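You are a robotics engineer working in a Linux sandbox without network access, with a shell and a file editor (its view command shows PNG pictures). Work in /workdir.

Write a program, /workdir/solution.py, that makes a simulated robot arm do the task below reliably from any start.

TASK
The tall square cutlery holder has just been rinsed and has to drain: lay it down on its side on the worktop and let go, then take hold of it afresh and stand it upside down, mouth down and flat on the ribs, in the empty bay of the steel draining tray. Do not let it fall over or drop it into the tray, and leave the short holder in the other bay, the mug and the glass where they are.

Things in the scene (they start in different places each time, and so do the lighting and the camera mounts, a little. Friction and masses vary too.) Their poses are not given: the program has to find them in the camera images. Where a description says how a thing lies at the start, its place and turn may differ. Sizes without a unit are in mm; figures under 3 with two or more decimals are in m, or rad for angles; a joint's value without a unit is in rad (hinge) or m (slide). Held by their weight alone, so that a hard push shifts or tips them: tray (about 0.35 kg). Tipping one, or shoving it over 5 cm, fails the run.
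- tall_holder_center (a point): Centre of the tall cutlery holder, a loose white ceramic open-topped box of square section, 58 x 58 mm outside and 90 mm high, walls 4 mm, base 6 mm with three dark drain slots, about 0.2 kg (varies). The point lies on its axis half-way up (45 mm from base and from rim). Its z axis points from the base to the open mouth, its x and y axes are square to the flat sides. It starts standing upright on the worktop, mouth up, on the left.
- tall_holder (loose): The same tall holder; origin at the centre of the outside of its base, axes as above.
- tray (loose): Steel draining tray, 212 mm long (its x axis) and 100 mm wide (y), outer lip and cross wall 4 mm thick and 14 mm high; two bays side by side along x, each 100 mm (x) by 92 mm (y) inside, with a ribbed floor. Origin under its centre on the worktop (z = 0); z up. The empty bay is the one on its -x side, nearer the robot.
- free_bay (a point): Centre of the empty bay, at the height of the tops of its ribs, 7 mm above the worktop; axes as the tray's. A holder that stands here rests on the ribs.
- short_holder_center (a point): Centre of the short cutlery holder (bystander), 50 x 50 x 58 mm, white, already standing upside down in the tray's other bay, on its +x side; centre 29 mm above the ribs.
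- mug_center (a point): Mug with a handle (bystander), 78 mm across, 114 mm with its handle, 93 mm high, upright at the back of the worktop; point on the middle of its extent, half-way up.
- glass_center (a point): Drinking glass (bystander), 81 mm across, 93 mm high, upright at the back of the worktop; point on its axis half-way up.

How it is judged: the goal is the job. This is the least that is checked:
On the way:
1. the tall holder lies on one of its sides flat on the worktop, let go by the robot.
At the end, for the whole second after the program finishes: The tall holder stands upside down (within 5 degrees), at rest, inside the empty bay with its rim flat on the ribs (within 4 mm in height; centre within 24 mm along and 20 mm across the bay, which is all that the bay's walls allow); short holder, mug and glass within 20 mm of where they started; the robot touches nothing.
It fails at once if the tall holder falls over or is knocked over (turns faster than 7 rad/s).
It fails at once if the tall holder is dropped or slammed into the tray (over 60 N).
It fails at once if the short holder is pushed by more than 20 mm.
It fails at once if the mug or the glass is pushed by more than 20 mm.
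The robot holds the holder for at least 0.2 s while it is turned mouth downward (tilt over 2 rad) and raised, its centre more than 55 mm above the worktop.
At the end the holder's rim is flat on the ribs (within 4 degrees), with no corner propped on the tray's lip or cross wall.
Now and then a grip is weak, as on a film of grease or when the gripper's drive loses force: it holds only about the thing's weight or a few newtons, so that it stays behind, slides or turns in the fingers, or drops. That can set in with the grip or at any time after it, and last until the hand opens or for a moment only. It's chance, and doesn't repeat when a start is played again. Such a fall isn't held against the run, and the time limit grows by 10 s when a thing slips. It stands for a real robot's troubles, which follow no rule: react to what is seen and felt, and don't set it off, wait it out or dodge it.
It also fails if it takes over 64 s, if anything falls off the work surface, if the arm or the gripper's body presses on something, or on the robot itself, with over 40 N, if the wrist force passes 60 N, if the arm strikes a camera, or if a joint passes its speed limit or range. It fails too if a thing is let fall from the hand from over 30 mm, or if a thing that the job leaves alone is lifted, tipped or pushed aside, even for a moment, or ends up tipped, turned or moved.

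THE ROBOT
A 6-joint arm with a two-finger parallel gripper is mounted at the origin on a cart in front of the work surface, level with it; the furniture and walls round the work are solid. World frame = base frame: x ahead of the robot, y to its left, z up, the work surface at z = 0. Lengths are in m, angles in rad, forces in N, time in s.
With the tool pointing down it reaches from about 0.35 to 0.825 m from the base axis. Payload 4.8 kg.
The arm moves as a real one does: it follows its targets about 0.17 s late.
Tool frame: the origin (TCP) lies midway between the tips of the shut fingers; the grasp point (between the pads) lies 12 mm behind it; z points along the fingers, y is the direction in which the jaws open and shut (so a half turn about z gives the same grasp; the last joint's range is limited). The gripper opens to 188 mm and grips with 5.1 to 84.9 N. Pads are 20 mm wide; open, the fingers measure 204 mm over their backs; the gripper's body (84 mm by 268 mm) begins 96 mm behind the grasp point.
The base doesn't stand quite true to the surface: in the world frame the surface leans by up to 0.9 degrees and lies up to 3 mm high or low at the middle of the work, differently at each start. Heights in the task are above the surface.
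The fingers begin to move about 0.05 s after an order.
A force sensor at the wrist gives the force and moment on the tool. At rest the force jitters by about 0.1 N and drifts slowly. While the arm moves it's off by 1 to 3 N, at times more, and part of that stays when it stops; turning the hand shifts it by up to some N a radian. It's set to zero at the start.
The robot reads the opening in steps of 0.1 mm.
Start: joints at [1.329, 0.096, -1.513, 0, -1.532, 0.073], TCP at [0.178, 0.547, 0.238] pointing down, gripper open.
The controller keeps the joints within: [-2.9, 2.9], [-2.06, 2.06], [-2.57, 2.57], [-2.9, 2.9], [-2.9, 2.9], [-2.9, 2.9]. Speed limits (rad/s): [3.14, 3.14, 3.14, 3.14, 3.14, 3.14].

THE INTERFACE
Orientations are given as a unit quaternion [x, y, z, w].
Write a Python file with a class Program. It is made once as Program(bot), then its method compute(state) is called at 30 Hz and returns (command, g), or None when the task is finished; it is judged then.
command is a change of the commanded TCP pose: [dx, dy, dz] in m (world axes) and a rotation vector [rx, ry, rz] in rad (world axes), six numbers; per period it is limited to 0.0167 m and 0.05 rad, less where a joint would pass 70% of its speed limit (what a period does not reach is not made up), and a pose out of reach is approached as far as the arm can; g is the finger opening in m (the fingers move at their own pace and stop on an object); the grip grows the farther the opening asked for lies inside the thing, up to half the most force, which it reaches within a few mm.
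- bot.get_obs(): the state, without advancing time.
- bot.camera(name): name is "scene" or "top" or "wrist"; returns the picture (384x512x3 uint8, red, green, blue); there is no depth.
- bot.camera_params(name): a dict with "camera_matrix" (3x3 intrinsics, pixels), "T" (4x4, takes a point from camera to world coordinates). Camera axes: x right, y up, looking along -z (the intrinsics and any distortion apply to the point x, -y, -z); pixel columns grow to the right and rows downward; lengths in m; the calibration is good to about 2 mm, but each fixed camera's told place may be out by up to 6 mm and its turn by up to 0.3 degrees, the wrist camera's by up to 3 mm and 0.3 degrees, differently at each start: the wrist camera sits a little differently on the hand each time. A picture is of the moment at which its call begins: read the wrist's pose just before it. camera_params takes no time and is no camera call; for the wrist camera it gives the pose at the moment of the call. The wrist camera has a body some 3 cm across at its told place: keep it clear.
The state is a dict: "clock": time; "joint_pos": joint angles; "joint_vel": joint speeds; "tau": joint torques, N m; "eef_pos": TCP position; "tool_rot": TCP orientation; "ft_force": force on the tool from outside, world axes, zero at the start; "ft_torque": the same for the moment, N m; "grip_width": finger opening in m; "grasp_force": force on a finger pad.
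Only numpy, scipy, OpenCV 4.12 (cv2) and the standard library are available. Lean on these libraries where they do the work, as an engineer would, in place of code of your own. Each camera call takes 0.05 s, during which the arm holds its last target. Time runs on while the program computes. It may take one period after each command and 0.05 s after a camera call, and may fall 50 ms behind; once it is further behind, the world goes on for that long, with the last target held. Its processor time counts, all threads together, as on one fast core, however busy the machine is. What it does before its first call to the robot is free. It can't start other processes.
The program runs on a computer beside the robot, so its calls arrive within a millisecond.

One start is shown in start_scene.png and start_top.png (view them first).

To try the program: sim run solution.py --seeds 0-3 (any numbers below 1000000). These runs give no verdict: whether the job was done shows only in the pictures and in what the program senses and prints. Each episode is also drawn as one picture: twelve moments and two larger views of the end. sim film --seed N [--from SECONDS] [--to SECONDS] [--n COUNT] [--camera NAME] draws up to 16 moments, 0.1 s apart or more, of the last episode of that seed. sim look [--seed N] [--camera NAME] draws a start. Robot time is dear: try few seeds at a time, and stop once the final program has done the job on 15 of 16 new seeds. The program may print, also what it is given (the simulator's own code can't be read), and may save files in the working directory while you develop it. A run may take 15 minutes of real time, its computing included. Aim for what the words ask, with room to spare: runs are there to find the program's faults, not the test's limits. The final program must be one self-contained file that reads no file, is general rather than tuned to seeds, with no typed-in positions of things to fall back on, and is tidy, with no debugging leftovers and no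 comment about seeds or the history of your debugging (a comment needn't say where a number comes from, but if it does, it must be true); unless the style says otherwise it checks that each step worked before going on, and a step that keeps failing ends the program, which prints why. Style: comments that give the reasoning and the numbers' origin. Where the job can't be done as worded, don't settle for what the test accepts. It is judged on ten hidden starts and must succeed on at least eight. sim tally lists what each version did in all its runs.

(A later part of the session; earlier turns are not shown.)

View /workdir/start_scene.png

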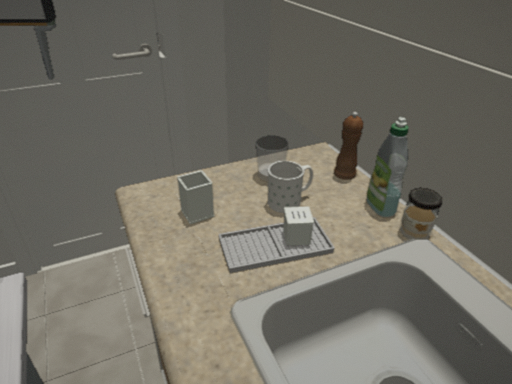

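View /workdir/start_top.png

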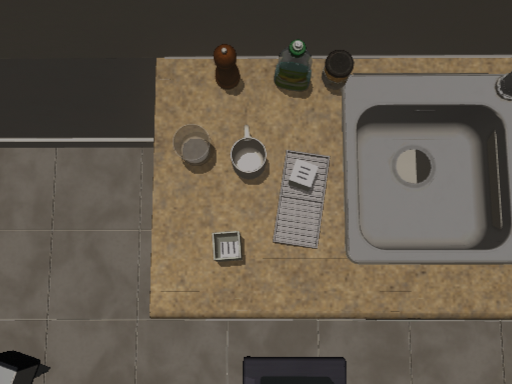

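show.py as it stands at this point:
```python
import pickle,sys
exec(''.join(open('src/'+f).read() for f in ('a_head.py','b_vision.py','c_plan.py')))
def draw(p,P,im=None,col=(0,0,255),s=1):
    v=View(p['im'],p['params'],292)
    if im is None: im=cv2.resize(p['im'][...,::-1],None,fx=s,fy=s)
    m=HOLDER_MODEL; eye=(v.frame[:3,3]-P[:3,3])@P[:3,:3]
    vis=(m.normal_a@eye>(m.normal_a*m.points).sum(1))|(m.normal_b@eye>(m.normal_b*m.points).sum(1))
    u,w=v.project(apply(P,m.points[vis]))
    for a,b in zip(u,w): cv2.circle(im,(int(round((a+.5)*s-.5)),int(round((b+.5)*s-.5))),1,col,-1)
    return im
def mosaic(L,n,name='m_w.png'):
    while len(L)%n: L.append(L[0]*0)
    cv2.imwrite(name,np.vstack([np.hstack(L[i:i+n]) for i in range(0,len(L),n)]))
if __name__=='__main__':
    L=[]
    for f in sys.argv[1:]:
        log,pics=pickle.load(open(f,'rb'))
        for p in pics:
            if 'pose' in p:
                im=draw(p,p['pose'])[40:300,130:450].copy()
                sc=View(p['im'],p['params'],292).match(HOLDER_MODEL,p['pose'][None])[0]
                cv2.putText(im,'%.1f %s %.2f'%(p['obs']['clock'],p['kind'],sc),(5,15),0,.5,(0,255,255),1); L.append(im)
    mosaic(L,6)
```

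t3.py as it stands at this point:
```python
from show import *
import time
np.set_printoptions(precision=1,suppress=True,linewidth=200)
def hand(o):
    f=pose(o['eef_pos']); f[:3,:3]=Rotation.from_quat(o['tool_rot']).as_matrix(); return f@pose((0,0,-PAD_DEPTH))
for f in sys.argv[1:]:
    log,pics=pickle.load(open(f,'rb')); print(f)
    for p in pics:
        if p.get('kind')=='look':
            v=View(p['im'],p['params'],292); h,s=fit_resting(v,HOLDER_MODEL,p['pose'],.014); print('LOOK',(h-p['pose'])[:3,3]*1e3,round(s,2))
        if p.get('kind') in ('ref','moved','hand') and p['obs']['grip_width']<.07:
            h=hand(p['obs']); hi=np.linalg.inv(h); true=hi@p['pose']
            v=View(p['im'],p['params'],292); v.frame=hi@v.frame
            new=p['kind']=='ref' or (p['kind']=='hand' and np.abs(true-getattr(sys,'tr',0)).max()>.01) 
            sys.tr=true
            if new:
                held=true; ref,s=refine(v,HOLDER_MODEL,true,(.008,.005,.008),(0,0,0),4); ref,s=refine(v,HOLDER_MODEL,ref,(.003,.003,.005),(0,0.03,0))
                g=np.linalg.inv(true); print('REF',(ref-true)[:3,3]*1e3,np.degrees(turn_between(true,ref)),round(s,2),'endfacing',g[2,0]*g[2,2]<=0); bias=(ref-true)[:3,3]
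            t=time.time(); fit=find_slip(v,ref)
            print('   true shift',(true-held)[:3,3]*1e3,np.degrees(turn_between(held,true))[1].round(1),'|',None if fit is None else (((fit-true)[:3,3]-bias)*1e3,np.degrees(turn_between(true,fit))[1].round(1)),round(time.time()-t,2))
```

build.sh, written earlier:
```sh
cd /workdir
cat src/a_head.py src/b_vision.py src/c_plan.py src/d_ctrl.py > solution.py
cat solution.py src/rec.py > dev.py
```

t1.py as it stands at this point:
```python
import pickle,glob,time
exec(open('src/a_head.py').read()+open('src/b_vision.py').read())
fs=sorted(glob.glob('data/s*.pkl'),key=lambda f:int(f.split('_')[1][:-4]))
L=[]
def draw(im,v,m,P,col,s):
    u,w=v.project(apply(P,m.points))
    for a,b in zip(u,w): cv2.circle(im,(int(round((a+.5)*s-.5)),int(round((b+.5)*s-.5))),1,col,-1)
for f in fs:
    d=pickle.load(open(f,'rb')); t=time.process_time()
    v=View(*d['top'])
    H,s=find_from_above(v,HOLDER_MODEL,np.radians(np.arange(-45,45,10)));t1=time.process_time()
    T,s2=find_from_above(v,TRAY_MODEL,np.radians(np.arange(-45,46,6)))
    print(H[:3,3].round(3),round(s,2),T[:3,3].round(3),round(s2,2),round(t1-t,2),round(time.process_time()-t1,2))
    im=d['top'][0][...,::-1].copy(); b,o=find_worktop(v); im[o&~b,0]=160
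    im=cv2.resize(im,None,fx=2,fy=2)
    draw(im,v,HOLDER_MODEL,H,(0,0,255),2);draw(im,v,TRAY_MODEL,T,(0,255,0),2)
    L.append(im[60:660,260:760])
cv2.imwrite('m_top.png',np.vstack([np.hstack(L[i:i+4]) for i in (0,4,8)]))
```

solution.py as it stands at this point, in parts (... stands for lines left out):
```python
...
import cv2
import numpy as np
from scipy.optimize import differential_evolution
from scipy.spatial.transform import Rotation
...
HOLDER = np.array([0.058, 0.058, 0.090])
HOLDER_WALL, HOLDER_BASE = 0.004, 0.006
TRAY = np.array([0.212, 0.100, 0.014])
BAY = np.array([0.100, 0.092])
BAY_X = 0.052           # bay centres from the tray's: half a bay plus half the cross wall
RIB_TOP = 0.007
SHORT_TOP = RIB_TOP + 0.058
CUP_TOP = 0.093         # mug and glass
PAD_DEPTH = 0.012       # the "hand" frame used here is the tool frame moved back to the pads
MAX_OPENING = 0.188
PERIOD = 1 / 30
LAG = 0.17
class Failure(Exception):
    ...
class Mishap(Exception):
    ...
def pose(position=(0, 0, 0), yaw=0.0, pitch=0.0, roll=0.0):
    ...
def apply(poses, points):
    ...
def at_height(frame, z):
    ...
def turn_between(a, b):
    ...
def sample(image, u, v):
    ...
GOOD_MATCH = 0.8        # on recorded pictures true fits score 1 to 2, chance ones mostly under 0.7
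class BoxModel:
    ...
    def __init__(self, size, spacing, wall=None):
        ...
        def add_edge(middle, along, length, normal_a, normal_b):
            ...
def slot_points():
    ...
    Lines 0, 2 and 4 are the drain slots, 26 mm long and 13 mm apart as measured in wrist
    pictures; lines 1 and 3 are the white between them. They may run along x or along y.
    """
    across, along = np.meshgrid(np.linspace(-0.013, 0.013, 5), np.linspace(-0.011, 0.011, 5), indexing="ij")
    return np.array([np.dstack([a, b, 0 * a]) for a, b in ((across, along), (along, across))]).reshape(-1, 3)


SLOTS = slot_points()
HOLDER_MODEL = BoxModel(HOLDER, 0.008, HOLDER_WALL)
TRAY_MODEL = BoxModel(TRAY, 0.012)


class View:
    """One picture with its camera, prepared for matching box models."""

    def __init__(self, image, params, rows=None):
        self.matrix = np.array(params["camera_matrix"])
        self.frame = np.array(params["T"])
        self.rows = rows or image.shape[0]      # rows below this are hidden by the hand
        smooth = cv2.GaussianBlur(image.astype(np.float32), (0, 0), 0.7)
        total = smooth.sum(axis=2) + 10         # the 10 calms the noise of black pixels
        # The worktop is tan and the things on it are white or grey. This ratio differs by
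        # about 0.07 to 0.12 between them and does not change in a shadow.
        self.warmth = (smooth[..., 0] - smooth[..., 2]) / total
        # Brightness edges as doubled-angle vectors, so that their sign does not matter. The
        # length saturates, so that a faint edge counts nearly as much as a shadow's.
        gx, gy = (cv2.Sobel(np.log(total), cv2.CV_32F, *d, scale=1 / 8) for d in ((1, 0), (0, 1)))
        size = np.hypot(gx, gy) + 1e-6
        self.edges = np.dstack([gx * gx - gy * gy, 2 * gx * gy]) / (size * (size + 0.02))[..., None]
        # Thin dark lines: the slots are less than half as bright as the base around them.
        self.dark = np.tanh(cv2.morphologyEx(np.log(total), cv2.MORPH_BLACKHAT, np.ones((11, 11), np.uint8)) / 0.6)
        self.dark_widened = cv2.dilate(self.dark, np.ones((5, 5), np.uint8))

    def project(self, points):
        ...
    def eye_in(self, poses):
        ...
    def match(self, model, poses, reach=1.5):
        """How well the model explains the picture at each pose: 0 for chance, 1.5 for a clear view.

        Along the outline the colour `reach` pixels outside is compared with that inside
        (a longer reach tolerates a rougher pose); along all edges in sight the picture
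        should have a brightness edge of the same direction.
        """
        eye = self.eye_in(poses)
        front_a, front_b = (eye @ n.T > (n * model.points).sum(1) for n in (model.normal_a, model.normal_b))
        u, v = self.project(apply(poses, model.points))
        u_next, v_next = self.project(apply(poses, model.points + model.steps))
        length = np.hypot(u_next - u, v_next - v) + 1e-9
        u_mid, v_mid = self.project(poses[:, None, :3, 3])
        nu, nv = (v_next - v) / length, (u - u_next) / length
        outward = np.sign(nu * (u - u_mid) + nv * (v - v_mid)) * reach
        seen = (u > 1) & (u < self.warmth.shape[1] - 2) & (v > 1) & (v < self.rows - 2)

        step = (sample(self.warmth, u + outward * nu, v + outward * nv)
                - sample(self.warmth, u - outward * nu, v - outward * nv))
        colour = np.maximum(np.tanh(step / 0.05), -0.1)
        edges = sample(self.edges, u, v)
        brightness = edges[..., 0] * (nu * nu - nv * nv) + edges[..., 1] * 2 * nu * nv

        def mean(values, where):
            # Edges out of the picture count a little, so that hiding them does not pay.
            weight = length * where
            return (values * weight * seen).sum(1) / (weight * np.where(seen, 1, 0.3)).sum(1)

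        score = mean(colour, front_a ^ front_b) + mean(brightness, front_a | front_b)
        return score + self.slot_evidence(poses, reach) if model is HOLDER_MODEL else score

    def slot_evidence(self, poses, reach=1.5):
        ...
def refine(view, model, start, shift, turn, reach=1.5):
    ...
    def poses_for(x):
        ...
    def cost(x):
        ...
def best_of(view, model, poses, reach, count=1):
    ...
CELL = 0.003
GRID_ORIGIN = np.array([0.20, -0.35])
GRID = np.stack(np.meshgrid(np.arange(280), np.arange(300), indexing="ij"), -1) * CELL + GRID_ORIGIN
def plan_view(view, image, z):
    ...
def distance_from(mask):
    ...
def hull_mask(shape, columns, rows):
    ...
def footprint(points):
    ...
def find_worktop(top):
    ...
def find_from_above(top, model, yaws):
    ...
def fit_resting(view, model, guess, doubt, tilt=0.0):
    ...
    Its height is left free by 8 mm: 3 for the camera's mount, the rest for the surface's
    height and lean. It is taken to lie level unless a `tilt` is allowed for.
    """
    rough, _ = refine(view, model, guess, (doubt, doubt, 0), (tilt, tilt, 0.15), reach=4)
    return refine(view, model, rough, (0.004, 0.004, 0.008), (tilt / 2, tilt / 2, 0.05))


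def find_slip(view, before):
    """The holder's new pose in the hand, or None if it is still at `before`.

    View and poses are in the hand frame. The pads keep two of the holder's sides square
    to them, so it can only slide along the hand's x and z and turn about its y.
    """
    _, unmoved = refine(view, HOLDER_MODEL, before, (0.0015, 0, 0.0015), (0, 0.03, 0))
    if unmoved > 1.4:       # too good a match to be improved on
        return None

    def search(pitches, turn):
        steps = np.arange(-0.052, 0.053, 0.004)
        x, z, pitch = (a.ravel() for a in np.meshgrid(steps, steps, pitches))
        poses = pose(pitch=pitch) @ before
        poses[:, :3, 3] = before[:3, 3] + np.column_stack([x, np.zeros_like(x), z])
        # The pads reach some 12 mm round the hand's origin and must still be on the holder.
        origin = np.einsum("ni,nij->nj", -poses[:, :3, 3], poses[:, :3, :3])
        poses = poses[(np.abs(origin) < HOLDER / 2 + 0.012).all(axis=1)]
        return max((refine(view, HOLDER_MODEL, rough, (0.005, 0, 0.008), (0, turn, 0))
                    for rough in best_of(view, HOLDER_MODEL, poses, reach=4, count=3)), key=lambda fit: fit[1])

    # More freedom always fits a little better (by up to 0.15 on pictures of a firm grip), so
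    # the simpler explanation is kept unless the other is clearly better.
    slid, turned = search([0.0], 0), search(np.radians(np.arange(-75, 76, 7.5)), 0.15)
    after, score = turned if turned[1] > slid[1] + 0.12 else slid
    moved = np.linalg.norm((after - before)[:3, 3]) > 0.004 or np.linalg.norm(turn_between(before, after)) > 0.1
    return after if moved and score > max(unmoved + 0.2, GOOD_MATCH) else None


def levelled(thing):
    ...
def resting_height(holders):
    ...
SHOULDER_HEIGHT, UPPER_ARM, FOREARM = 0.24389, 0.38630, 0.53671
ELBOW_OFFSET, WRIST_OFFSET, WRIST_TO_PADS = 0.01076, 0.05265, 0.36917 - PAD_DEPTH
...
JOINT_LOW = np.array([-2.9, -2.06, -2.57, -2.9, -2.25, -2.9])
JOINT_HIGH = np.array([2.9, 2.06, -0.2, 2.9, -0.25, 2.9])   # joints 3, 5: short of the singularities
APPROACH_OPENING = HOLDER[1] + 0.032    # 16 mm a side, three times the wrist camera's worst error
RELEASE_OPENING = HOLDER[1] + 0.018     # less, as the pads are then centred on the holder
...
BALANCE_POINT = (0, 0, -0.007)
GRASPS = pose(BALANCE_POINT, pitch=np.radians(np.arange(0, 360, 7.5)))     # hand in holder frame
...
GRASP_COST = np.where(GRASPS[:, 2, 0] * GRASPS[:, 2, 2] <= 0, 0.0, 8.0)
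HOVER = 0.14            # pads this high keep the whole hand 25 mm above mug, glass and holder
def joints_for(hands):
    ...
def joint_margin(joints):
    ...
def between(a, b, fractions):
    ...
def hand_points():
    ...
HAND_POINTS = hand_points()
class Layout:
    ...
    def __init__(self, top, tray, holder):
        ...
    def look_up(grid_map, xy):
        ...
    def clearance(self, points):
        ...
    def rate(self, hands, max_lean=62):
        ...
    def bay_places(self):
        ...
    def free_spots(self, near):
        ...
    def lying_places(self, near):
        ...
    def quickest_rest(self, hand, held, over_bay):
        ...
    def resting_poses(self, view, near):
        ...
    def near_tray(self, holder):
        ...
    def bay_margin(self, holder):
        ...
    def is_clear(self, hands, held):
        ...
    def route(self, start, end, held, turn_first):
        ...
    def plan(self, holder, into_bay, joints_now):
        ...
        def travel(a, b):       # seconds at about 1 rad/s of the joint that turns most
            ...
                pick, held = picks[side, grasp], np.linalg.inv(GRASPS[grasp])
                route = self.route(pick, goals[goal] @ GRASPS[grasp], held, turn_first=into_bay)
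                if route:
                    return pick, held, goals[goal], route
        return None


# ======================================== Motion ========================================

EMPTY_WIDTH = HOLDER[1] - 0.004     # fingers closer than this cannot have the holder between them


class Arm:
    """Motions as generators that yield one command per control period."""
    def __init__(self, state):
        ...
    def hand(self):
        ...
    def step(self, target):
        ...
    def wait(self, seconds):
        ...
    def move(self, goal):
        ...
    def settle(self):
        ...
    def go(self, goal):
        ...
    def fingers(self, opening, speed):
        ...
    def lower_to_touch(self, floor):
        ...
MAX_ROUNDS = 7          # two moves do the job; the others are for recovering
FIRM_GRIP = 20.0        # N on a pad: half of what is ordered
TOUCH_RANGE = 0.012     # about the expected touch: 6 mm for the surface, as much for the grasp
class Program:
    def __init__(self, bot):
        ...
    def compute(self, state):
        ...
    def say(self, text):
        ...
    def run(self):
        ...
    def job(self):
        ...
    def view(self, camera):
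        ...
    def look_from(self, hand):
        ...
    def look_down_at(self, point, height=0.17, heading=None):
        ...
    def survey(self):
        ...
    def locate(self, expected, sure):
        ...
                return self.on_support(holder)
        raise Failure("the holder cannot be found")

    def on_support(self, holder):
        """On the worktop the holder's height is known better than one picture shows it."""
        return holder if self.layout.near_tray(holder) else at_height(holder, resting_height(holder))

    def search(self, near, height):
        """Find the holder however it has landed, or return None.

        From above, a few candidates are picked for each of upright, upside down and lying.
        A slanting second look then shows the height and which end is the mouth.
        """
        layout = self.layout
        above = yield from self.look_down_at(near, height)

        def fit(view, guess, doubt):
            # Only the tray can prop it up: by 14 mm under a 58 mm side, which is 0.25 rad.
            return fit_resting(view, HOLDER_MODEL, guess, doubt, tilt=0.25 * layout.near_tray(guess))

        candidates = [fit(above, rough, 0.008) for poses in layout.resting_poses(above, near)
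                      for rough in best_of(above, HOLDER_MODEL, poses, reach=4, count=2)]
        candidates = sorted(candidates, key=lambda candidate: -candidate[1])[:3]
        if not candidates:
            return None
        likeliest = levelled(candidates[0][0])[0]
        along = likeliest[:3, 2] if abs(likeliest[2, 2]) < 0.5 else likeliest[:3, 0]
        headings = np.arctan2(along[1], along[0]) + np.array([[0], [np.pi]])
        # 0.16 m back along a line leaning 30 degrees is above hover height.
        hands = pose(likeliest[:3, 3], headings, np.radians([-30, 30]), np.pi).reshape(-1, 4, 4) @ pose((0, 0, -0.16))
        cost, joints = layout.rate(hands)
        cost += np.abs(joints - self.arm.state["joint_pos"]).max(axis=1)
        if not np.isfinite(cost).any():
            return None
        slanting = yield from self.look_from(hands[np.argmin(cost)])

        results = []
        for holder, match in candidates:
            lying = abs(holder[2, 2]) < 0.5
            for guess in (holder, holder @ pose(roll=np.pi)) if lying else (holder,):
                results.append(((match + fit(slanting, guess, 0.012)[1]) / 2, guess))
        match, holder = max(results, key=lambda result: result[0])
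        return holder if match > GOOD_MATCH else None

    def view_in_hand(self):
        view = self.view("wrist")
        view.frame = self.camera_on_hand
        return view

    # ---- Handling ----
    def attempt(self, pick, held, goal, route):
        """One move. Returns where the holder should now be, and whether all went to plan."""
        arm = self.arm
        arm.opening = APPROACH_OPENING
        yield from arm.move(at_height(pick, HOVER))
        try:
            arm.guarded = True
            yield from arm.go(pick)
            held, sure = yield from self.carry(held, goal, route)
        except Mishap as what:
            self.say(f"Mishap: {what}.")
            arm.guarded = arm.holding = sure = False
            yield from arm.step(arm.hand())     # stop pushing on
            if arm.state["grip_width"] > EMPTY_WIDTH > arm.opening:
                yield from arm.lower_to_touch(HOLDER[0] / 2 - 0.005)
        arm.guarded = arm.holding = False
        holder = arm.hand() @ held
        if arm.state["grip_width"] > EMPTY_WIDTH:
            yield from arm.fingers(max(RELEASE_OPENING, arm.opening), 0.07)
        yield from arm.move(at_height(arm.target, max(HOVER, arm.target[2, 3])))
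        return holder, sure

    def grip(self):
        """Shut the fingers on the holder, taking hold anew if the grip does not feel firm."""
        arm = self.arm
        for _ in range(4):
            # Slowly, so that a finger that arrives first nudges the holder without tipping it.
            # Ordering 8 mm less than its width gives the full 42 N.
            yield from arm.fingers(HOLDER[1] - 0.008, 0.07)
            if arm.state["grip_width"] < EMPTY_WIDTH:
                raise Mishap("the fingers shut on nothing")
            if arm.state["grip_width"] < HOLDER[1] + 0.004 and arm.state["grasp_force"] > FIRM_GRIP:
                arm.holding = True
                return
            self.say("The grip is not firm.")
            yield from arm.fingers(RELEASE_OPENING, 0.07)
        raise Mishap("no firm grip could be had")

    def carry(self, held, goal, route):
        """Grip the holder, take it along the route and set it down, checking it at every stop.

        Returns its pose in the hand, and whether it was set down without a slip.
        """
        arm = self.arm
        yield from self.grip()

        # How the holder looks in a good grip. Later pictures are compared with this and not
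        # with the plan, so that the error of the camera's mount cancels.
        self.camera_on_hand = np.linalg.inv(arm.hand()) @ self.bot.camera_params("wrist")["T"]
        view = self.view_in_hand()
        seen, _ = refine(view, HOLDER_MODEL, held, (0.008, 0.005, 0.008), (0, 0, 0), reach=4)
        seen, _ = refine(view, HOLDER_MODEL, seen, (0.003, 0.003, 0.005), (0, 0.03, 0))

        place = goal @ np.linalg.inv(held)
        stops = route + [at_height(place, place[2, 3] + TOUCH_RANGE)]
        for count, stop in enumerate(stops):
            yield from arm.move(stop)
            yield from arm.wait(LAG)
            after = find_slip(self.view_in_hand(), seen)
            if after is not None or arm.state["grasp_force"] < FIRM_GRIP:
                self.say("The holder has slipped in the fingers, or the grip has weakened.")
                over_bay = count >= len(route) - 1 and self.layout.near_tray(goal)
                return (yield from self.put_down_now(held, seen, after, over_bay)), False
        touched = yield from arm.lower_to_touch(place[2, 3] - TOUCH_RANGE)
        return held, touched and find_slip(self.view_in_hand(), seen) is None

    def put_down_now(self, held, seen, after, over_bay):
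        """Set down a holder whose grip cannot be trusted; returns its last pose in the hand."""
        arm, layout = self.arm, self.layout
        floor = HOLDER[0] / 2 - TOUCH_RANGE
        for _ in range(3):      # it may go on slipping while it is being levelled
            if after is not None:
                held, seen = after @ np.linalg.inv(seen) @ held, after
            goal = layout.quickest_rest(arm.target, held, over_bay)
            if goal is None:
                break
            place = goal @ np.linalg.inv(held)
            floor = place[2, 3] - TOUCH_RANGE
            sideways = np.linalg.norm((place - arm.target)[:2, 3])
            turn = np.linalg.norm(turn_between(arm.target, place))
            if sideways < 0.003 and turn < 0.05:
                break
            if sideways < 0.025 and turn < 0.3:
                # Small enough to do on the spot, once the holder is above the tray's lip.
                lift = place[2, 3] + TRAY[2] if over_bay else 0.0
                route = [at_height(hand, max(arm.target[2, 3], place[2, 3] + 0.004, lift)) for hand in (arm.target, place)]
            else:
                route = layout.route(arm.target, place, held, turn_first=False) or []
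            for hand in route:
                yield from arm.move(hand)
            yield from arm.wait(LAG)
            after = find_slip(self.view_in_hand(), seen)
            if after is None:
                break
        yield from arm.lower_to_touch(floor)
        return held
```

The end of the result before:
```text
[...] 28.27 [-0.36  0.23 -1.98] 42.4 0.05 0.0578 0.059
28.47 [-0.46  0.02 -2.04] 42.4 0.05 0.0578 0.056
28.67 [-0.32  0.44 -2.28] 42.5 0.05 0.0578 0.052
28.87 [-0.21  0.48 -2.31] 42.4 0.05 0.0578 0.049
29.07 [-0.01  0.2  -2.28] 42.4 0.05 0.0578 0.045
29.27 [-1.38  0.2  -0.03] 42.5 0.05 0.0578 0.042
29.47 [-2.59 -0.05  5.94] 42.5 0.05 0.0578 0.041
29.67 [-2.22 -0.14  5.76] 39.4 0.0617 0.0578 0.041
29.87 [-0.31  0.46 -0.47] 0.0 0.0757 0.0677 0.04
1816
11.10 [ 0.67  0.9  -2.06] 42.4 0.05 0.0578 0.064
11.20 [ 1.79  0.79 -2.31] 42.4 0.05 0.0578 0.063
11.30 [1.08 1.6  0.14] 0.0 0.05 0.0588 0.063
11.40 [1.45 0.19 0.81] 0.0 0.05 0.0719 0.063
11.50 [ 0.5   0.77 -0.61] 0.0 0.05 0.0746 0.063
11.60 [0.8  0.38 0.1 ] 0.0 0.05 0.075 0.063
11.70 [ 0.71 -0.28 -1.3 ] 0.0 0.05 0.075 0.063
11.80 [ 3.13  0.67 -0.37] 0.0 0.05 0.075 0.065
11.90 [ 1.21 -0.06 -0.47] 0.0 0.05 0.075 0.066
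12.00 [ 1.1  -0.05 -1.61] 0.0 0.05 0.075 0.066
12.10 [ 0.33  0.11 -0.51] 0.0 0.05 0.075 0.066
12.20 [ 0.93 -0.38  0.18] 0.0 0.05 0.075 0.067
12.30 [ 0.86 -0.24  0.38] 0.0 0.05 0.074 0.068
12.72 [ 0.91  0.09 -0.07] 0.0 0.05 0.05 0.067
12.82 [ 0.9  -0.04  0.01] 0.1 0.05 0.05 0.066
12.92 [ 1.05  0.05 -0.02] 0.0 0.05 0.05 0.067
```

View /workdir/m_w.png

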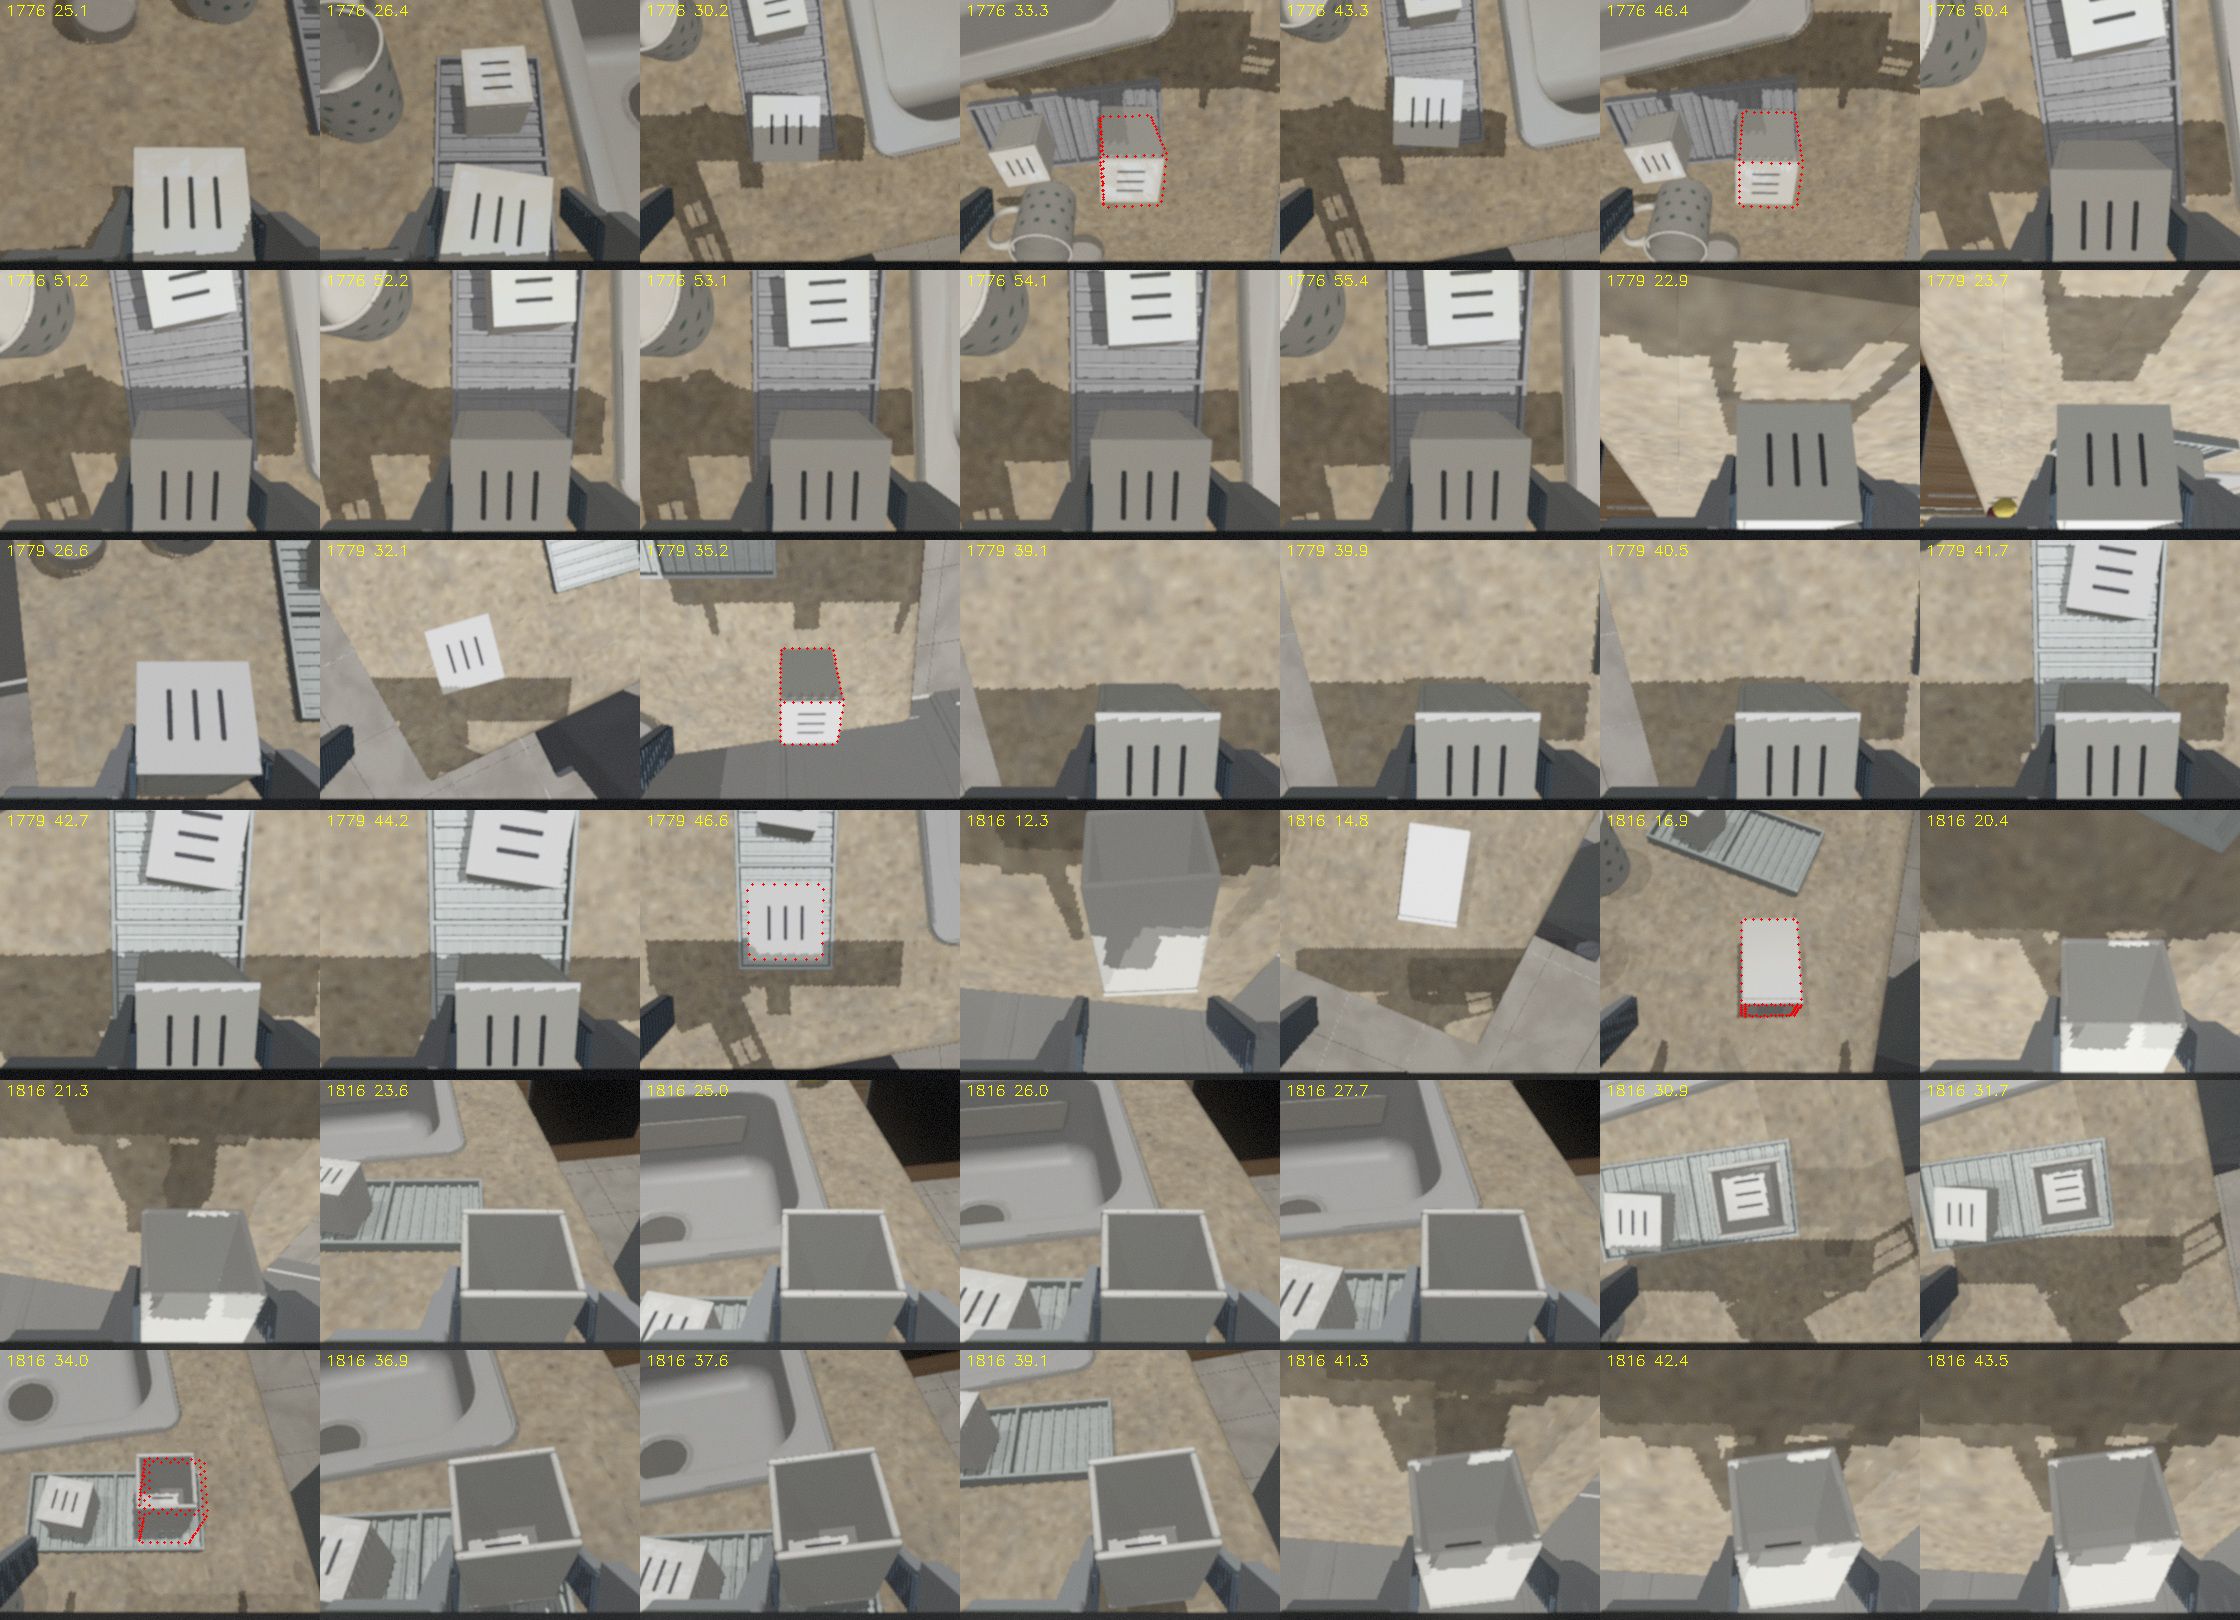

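```bash
cd /workdir; python3 - <<'E'
s=open('src/b_vision.py').read()
s=s.replace('''SLOTS = slot_points()
''','''def blank_points():
    """(points, normals) on the holder's plain surfaces: the sides, and the base beside the slots."""
    across, along = (a.ravel() for a in np.meshgrid([-0.018, 0, 0.018], [-0.03, -0.01, 0.01, 0.03]))
    side = np.column_stack([np.full(12, HOLDER[0] / 2), across, along])
    base = [(0.021, y, -HOLDER[2] / 2) for y in (-0.014, 0, 0.014)]
    quarters = pose(yaw=np.arange(4) * np.pi / 2)
    normals = [(1, 0, 0)] * len(side) + [(0, 0, -1)] * len(base)
    return apply(quarters, np.vstack([side, base])).reshape(-1, 3), apply(quarters, np.array(normals)).reshape(-1, 3)


SLOTS = slot_points()
BLANKS, BLANK_NORMALS = blank_points()
''')
s=s.replace('''        # Thin dark lines''','''        # Pattern: near 0.4 on the tray's ribs, next to nothing on a plain face.
        self.pattern = np.maximum(cv2.blur(size / (size + 0.02), (5, 5)) - 0.25, 0)
        # Thin dark lines''')
s=s.replace('''        return score + self.slot_evidence(poses, reach) if model is HOLDER_MODEL else score
''','''        if model is HOLDER_MODEL:
            score += self.slot_evidence(poses, reach) - 1.5 * self.pattern_on_faces(poses)
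        return score

    def pattern_on_faces(self, poses):
        """Pattern where the holder is plain. It keeps the tray's ribbed end from passing for it."""
        eye = self.eye_in(poses)
        facing = (eye @ BLANK_NORMALS.T - (BLANKS * BLANK_NORMALS).sum(1)) / np.linalg.norm(eye, axis=1)[:, None]
        u, v = self.project(apply(poses, BLANKS))
        weight = np.maximum(facing - 0.2, 0) * (v < self.rows - 5)      # edge-on faces are all edge
        return (sample(self.pattern, u, v) * weight).sum(1) / (weight.sum(1) + 0.5)
''')
open('src/b_vision.py','w').write(s)

s=open('src/d_ctrl.py').read()
old=s[s.index("    def search(self"):s.index("    def view_in_hand")]
s=s.replace(old,'''    def search(self, near, height):
        """Find the holder however it has landed, or return None.

        A look from above gives a few candidates. A slanting second look decides between
        them, and shows any tilt and which end is the mouth.
        """
        above = yield from self.look_down_at(near, height)
        candidates = find_candidates(above, self.layout, near)
        if not candidates:
            return None
        likeliest = candidates[0][0]
        along = likeliest[:3, 2] if abs(likeliest[2, 2]) < 0.5 else likeliest[:3, 0]
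        headings = np.arctan2(along[1], along[0]) + np.array([[0], [np.pi]])
        # The camera's sight line is 10 degrees off the hand's axis, so both leans give a
        # 45 degree view; 0.2 m back along either the hand is above hover height.
        hands = pose(likeliest[:3, 3], headings, np.radians([-55, 35]), np.pi).reshape(-1, 4, 4) @ pose((0, 0, -0.2))
        cost, joints = self.layout.rate(hands)
        cost += np.abs(joints - self.arm.state["joint_pos"]).max(axis=1)
        if not np.isfinite(cost).any():
            return None
        slanting = yield from self.look_from(hands[np.argmin(cost)])
        holder, match = choose_candidate(candidates, above, slanting, self.layout)
        return holder if match > GOOD_MATCH else None

''')
old=s[s.index("            if arm.state[\"grip_width\"] < HOLDER[1] + 0.004"):s.index("                arm.holding = True")]
s=s.replace(old,'''            if arm.state["grip_width"] > HOLDER[1] + 0.0035:    # 20 mm pads on it 8 degrees askew
                raise Mishap("the holder is jammed askew between the fingers")
            if arm.state["grasp_force"] > FIRM_GRIP:
''')
s=s.replace('''            if arm.state["grip_width"] > EMPTY_WIDTH > arm.opening:
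''','''            if aloft:
''').replace('''            arm.guarded = arm.holding = sure = False
''','''            aloft = arm.holding and arm.state["grip_width"] > EMPTY_WIDTH
            arm.guarded = arm.holding = sure = False
''')
old=s[s.index("        view = self.view_in_hand()\n"):s.index("    def put_down_now")]
s=s.replace(old,'''        view = self.view_in_hand()
        seen, match = fit_gripped(view, held)
        other_way = held @ pose(pitch=np.pi)
        if fit_gripped(view, other_way)[1] > match + 0.3:
            self.say("The holder's mouth is at the other end.")
            return other_way, True

        slid = 0.0
        for count, stop in enumerate(route + [None]):
            if stop is None:    # the last stop is just above the expected touch
                place = goal @ np.linalg.inv(held)
                yield from arm.move(at_height(place, place[2, 3] + TOUCH_RANGE))
            else:
                yield from arm.move(at_height(stop, stop[2, 3] + slid))
            yield from arm.wait(LAG)
            after = find_slip(self.view_in_hand(), seen)
            if after is not None:
                # As a distance at the holder's ends, some 50 mm from the pads.
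                slid += np.linalg.norm((after - seen)[:3, 3]) + 0.05 * np.linalg.norm(turn_between(seen, after))
                held, seen = after @ np.linalg.inv(seen) @ held, after
                self.say(f"The holder has slipped {1000 * slid:.0f} mm in the fingers.")
            # A small slip on the way is allowed for; after any other the grip is not trusted.
            if slid > 0.012 or arm.state["grasp_force"] < FIRM_GRIP or (stop is None and after is not None):
                self.say("The grip is weak; setting the holder down.")
                over_bay = count >= len(route) - 1 and self.layout.near_tray(goal)
                return (yield from self.put_down_now(held, seen, over_bay)), False
        touched = yield from arm.lower_to_touch(place[2, 3] - TOUCH_RANGE)
        return held, touched and find_slip(self.view_in_hand(), seen) is None

''')
s=s.replace("def put_down_now(self, held, seen, after, over_bay)","def put_down_now(self, held, seen, over_bay)")
s=s.replace('''            if after is not None:
                held, seen = after @ np.linalg.inv(seen) @ held, after
            goal =''','''            goal =''')
s=s.replace('''            if after is None:
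                break
''','''            if after is None:
                break
            held, seen = after @ np.linalg.inv(seen) @ held, after
''')
s=s.replace('''# ======================================== Motion''','''# ================================ Finding a fallen holder ===============================

def find_candidates(above, layout, near):
    """The likeliest (pose, match) pairs, best first, of two each for upright, mouth down and lying."""
    fits = [fit_resting(above, HOLDER_MODEL, rough, doubt=0.008) for poses in layout.resting_poses(above, near)
            for rough in best_of(above, HOLDER_MODEL, poses, reach=4, count=2)]
    return sorted(fits, key=lambda fit: -fit[1])[:3]


def choose_candidate(candidates, above, slanting, layout):
    """(pose, match) of the candidate that both pictures support best, either way round if lying."""
    results = []
    for guess, _ in candidates:
        for start in (guess, guess @ pose(roll=np.pi)) if abs(guess[2, 2]) < 0.5 else (guess,):
            holder, match = fit_resting(slanting, HOLDER_MODEL, start, doubt=0.014)
            if layout.near_tray(holder):
                # Only the tray can prop it up: by 14 mm under a 58 mm side, which is 0.25 rad.
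                tilted, tilted_match = fit_resting(slanting, HOLDER_MODEL, holder, doubt=0.012, tilt=0.25)
                if tilted_match > match + 0.08:
                    holder, match = tilted, tilted_match
            # Its place is seen best from above.
            holder, match_above = fit_resting(above, HOLDER_MODEL, holder, doubt=0.01)
            results.append((holder, (match + match_above) / 2))
    return max(results, key=lambda result: result[1])


# ======================================== Motion''')
open('src/d_ctrl.py','w').write(s)
s=open('src/b_vision.py').read()
s=s.replace('''def find_slip''','''def fit_gripped(view, held):
    """(pose, match) of the holder near where it was meant to be gripped, in the hand frame."""
    rough, _ = refine(view, HOLDER_MODEL, held, (0.008, 0.005, 0.008), (0, 0, 0), reach=4)
    return refine(view, HOLDER_MODEL, rough, (0.003, 0.003, 0.005), (0, 0.03, 0))


def find_slip''')
open('src/b_vision.py','w').write(s)
E
sh build.sh; cat > t5.py <<'E'
from show import *
exec(open('solution.py').read())
import time
np.set_printoptions(precision=2,suppress=True,linewidth=200)
print('camera x-axis z for pitch 35:',pose((0,0,0),0,np.radians(35),np.pi)[2,0])
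L=[]
for f in ('1638','1662','1684','1776','1779','1816'):
    log,pics=pickle.load(open('rec/r%s.pkl'%f,'rb'))
    V=lambda p:View(p['im'],p['params'],292 if p['cam']=='wrist' else None)
    top=V(pics[0]); H,a=find_from_above(top,HOLDER_MODEL,np.radians(np.arange(-45,45,10))); T0,_=find_from_above(top,TRAY_MODEL,np.radians(np.arange(-60,61,6)))
    T,_=fit_resting(V(pics[1]),TRAY_MODEL,T0,.02); T[2,3]=.007; c=(T-T0)[:2,3]; top.frame[:2,3]+=c; H[:2,3]+=c; lay=Layout(top,T,H)
    print(f,'top holder',round(a,2))
    for i,p in enumerate(pics):
        if 'pose' in p and p['params']['T'][2,2]>.96 and abs(Rotation.from_quat(p['obs']['tool_rot']).as_matrix()[2,2])>.99:
            v=V(p); h,m=fit_resting(v,HOLDER_MODEL,p['pose'],.014); print('   look %.2f slots %.2f pat %.2f'%(m,v.slot_evidence(h[None])[0],v.pattern_on_faces(h[None])[0]),h[2,2].round())
        elif 'pose' in p:
            t=time.time(); ab,sl=V(pics[i-1]),V(p); C=find_candidates(ab,lay,p['pose'][:3,3]); h,m=choose_candidate(C,ab,sl,lay)
            print('  SEARCH',[(c[0][:2,3],round(float(c[0][2,2])),round(float(c[1]),2)) for c in C],'->',h[:3,3],h[:3,2],round(m,2),round(time.time()-t,1))
            L+=[draw(pics[i-1],h)[:300,100:440],draw(p,h)[:300,100:440]]
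mosaic(L,6)
E
python3 t5.py; python3 t3.py rec/r1425.pkl rec/r1426.pkl | cut -c1-120
```

View /workdir/m_w.png

```text
camera x-axis z for pitch 35: -0.573576436351046
1638 top holder 1.84
   look 1.91 slots 0.34 pat 0.00 1.0
  SEARCH [(array([0.51, 0.21]), 1, 1.77), (array([0.5 , 0.23]), 0, 0.61), (array([0.51, 0.21]), -1, 0.59)] -> [0.51 0.21 0.04] [0. 0. 1.] 1.62 4.8
   look 1.63 slots 0.00 pat 0.00 0.0
   look 1.16 slots 0.45 pat 0.00 -1.0
1662 top holder 1.75
   look 1.93 slots 0.37 pat 0.00 1.0
   look 1.53 slots 0.00 pat 0.00 -0.0
  SEARCH [(array([0.46, 0.23]), 0, 1.49), (array([0.46, 0.23]), 0, 1.0), (array([0.47, 0.24]), 1, 0.57)] -> [0.46 0.23 0.03] [-0.34 -0.94 -0.  ] 1.5 4.9
   look 1.16 slots 0.51 pat 0.00 -1.0
1684 top holder 1.72
   look 1.76 slots 0.22 pat 0.00 1.0
   look 1.49 slots 0.00 pat 0.00 -0.0
  SEARCH [(array([0.48, 0.25]), -1, 1.87), (array([0.48, 0.25]), 1, 1.19), (array([0.49, 0.26]), 0, 0.56)] -> [0.48 0.25 0.05] [ 0.  0. -1.] 1.61 5.2
   look 1.03 slots 0.41 pat 0.00 -1.0
1776 top holder 1.85
   look 1.84 slots 0.34 pat 0.00 1.0
   look 1.50 slots 0.00 pat 0.01 0.0
  SEARCH [(array([0.54, 0.03]), -1, 1.38), (array([0.54, 0.03]), 1, 0.7), (array([0.54, 0.01]), 1, 0.59)] -> [0.54 0.03 0.05] [ 0.  0. -1.] 1.28 5.0
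  SEARCH [(array([0.54, 0.03]), -1, 1.54), (array([0.54, 0.04]), 1, 0.89), (array([0.54, 0.02]), 1, 0.71)] -> [0.54 0.03 0.06] [ 0.  0. -1.] 1.35 5.3
   look 1.28 slots 0.50 pat 0.00 -1.0
1779 top holder 1.8
   look 1.82 slots 0.28 pat 0.00 1.0
   look 1.51 slots 0.00 pat 0.00 0.0
  SEARCH [(array([0.48, 0.26]), -1, 1.93), (array([0.48, 0.26]), 1, 1.25), (array([0.53, 0.11]), 0, 0.67)] -> [0.48 0.26 0.05] [ 0.  0. -1.] 1.67 6.3
   look 0.87 slots 0.50 pat 0.00 -1.0
1816 top holder 1.9
   look 1.79 slots 0.32 pat 0.00 1.0
  SEARCH [(array([0.48, 0.21]), 0, 1.57), (array([0.47, 0.23]), 0, 0.8), (array([0.48, 0.23]), -1, 0.59)] -> [0.48 0.21 0.03] [-0.29  0.96  0.  ] 1.51 5.1
  SEARCH [(array([0.5 , 0.03]), 1, 0.85), (array([0.5 , 0.05]), 1, 0.71), (array([0.5 , 0.05]), -1, 0.55)] -> [0.5  0.03 0.06] [0. 0. 1.] 0.85 5.4
   look 1.44 slots 0.00 pat 0.06 -0.0
   look 1.06 slots 0.41 pat 0.03 -1.0
rec/r1425.pkl
REF [-1.   0.9  3.7] [-0.   0.8 -0. ] 1.75 endfacing True
   true shift [0. 0. 0.] 0.0 | None 0.05
   true shift [-2.4 -1.5  5.4] 0.1 | (array([-0.8,  1.5,  1.2]), np.float64(0.7)) 1.1
   true shift [-10.3  -1.2  16.7] 0.0 | (array([-0.6,  1.2,  0.9]), np.float64(0.8)) 1.23
   true shift [-17.8   0.   30.9] -0.0 | (array([-0. , -0. , -1.1]), np.float64(0.9)) 1.23
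   true shift [ 1.3  0.2 20.4] -0.1 | (array([ 0.2, -0.2, -1.8]), np.float64(0.9)) 1.19
   true shift [-1.2  0.1  3. ] 6.9 | (array([ 1.5, -0.1,  1.3]), np.float64(0.5)) 1.17
   true shift [-3.9 -0.2  9.1] 20.0 | (array([ 2.9,  0.2, -2.5]), np.float64(1.0)) 1.14
   true shift [-1.8  0.3 19.3] 40.0 | None 1.21
REF [-2.8  0.5  5.8] [0. 1. 0.] 1.09 endfacing False
   true shift [0. 0. 0.] 0.0 | None 1.08
   true shift [-4.3  0.6  4.8] -0.0 | (array([-0.1, -0.6, -2.1]), np.float64(1.0)) 1.14
   true shift [-12.9  -0.1  14.2] 0.0 | (array([-0.1,  0.1,  3.8]), np.float64(1.0)) 1.27
   true shift [-25.1  -0.1  25.2] -0.0 | (array([-0. ,  0.1,  1.3]), np.float64(1.0)) 1.1
   true shift [-1.9 -1.  20. ] 0.0 | (array([-0.7,  1. ,  0.3]), np.float64(1.0)) 1.06
   true shift [-1.4  1.7  1.1] 6.9 | (array([ 2.3, -1.7,  8.5]), np.float64(-0.8)) 1.17
   true shift [-2.5  1.3  6.9] 20.1 | (array([ 0.7, -1.3,  0.2]), np.float64(-11.9)) 1.23
   true shift [-0.6 -0.2 16.1] 39.9 | None 1.12
rec/r1426.pkl
REF [-2.1 -3.4 -7.1] [-0.   0.3 -0. ] 0.7 endfacing False
   true shift [0. 0. 0.] 0.0 | None 1.01
   true shift [ 2.4 -1.3  4.9] -0.1 | None 1.2
   true shift [11.7 -0.8 15.8] -0.0 | (array([0.3, 0.8, 3.6]), np.float64(-2.7)) 1.03
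   true shift [21.8 -0.2 28.2] 0.0 | (array([0.3, 0.2, 1.9]), np.float64(-2.8)) 1.04
   true shift [18.9 -0.3  5.2] -0.0 | (array([0.7, 0.3, 2.7]), np.float64(-2.5)) 1.11
   true shift [ 3.1 -0.3  3. ] -6.8 | None 1.17
   true shift [ 5.6 -0.3  8.4] -19.9 | None 1.12
   true shift [ 4.2  0.1 18.8] -40.0 | (array([ 0.5, -0.1,  1.9]), np.float64(1.4)) 1.14
REF [0.3 0.2 2.3] [-0.  -0.3 -0. ] 1.56 endfacing True
   true shift [0. 0. 0.] 0.0 | None 0.05
   true shift [6.1 0.6 3.4] 0.0 | (array([ 0.3, -0.6, -1.2]), np.float64(-0.3)) 1.12
   true shift [16.9  0.4 10. ] 0.0 | (array([ 0.4, -0.4, -1.1]), np.float64(-0.3)) 1.26
   true shift [30.5  0.1 18.1] -0.0 | (array([ 0.2, -0.1,  0. ]), np.float64(-0.3)) 1.26
   true shift [19.6 -0.2 -2.4] -0.0 | (array([0.2, 0.2, 0. ]), np.float64(-0.2)) 1.18
   true shift [ 2.7 -0.2  1.4] -6.8 | (array([-0.7,  0.2, -0.4]), np.float64(-1.7)) 1.25
   true shift [ 5.  -0.2  5.9] -20.0 | (array([-0.5,  0.2, -0. ]), np.float64(-1.1)) 1.25
   true shift [ 3.7 -1.8 14. ] -40.1 | (array([-1.5,  1.8,  1.2]), np.float64(-0.4)) 1.31
```

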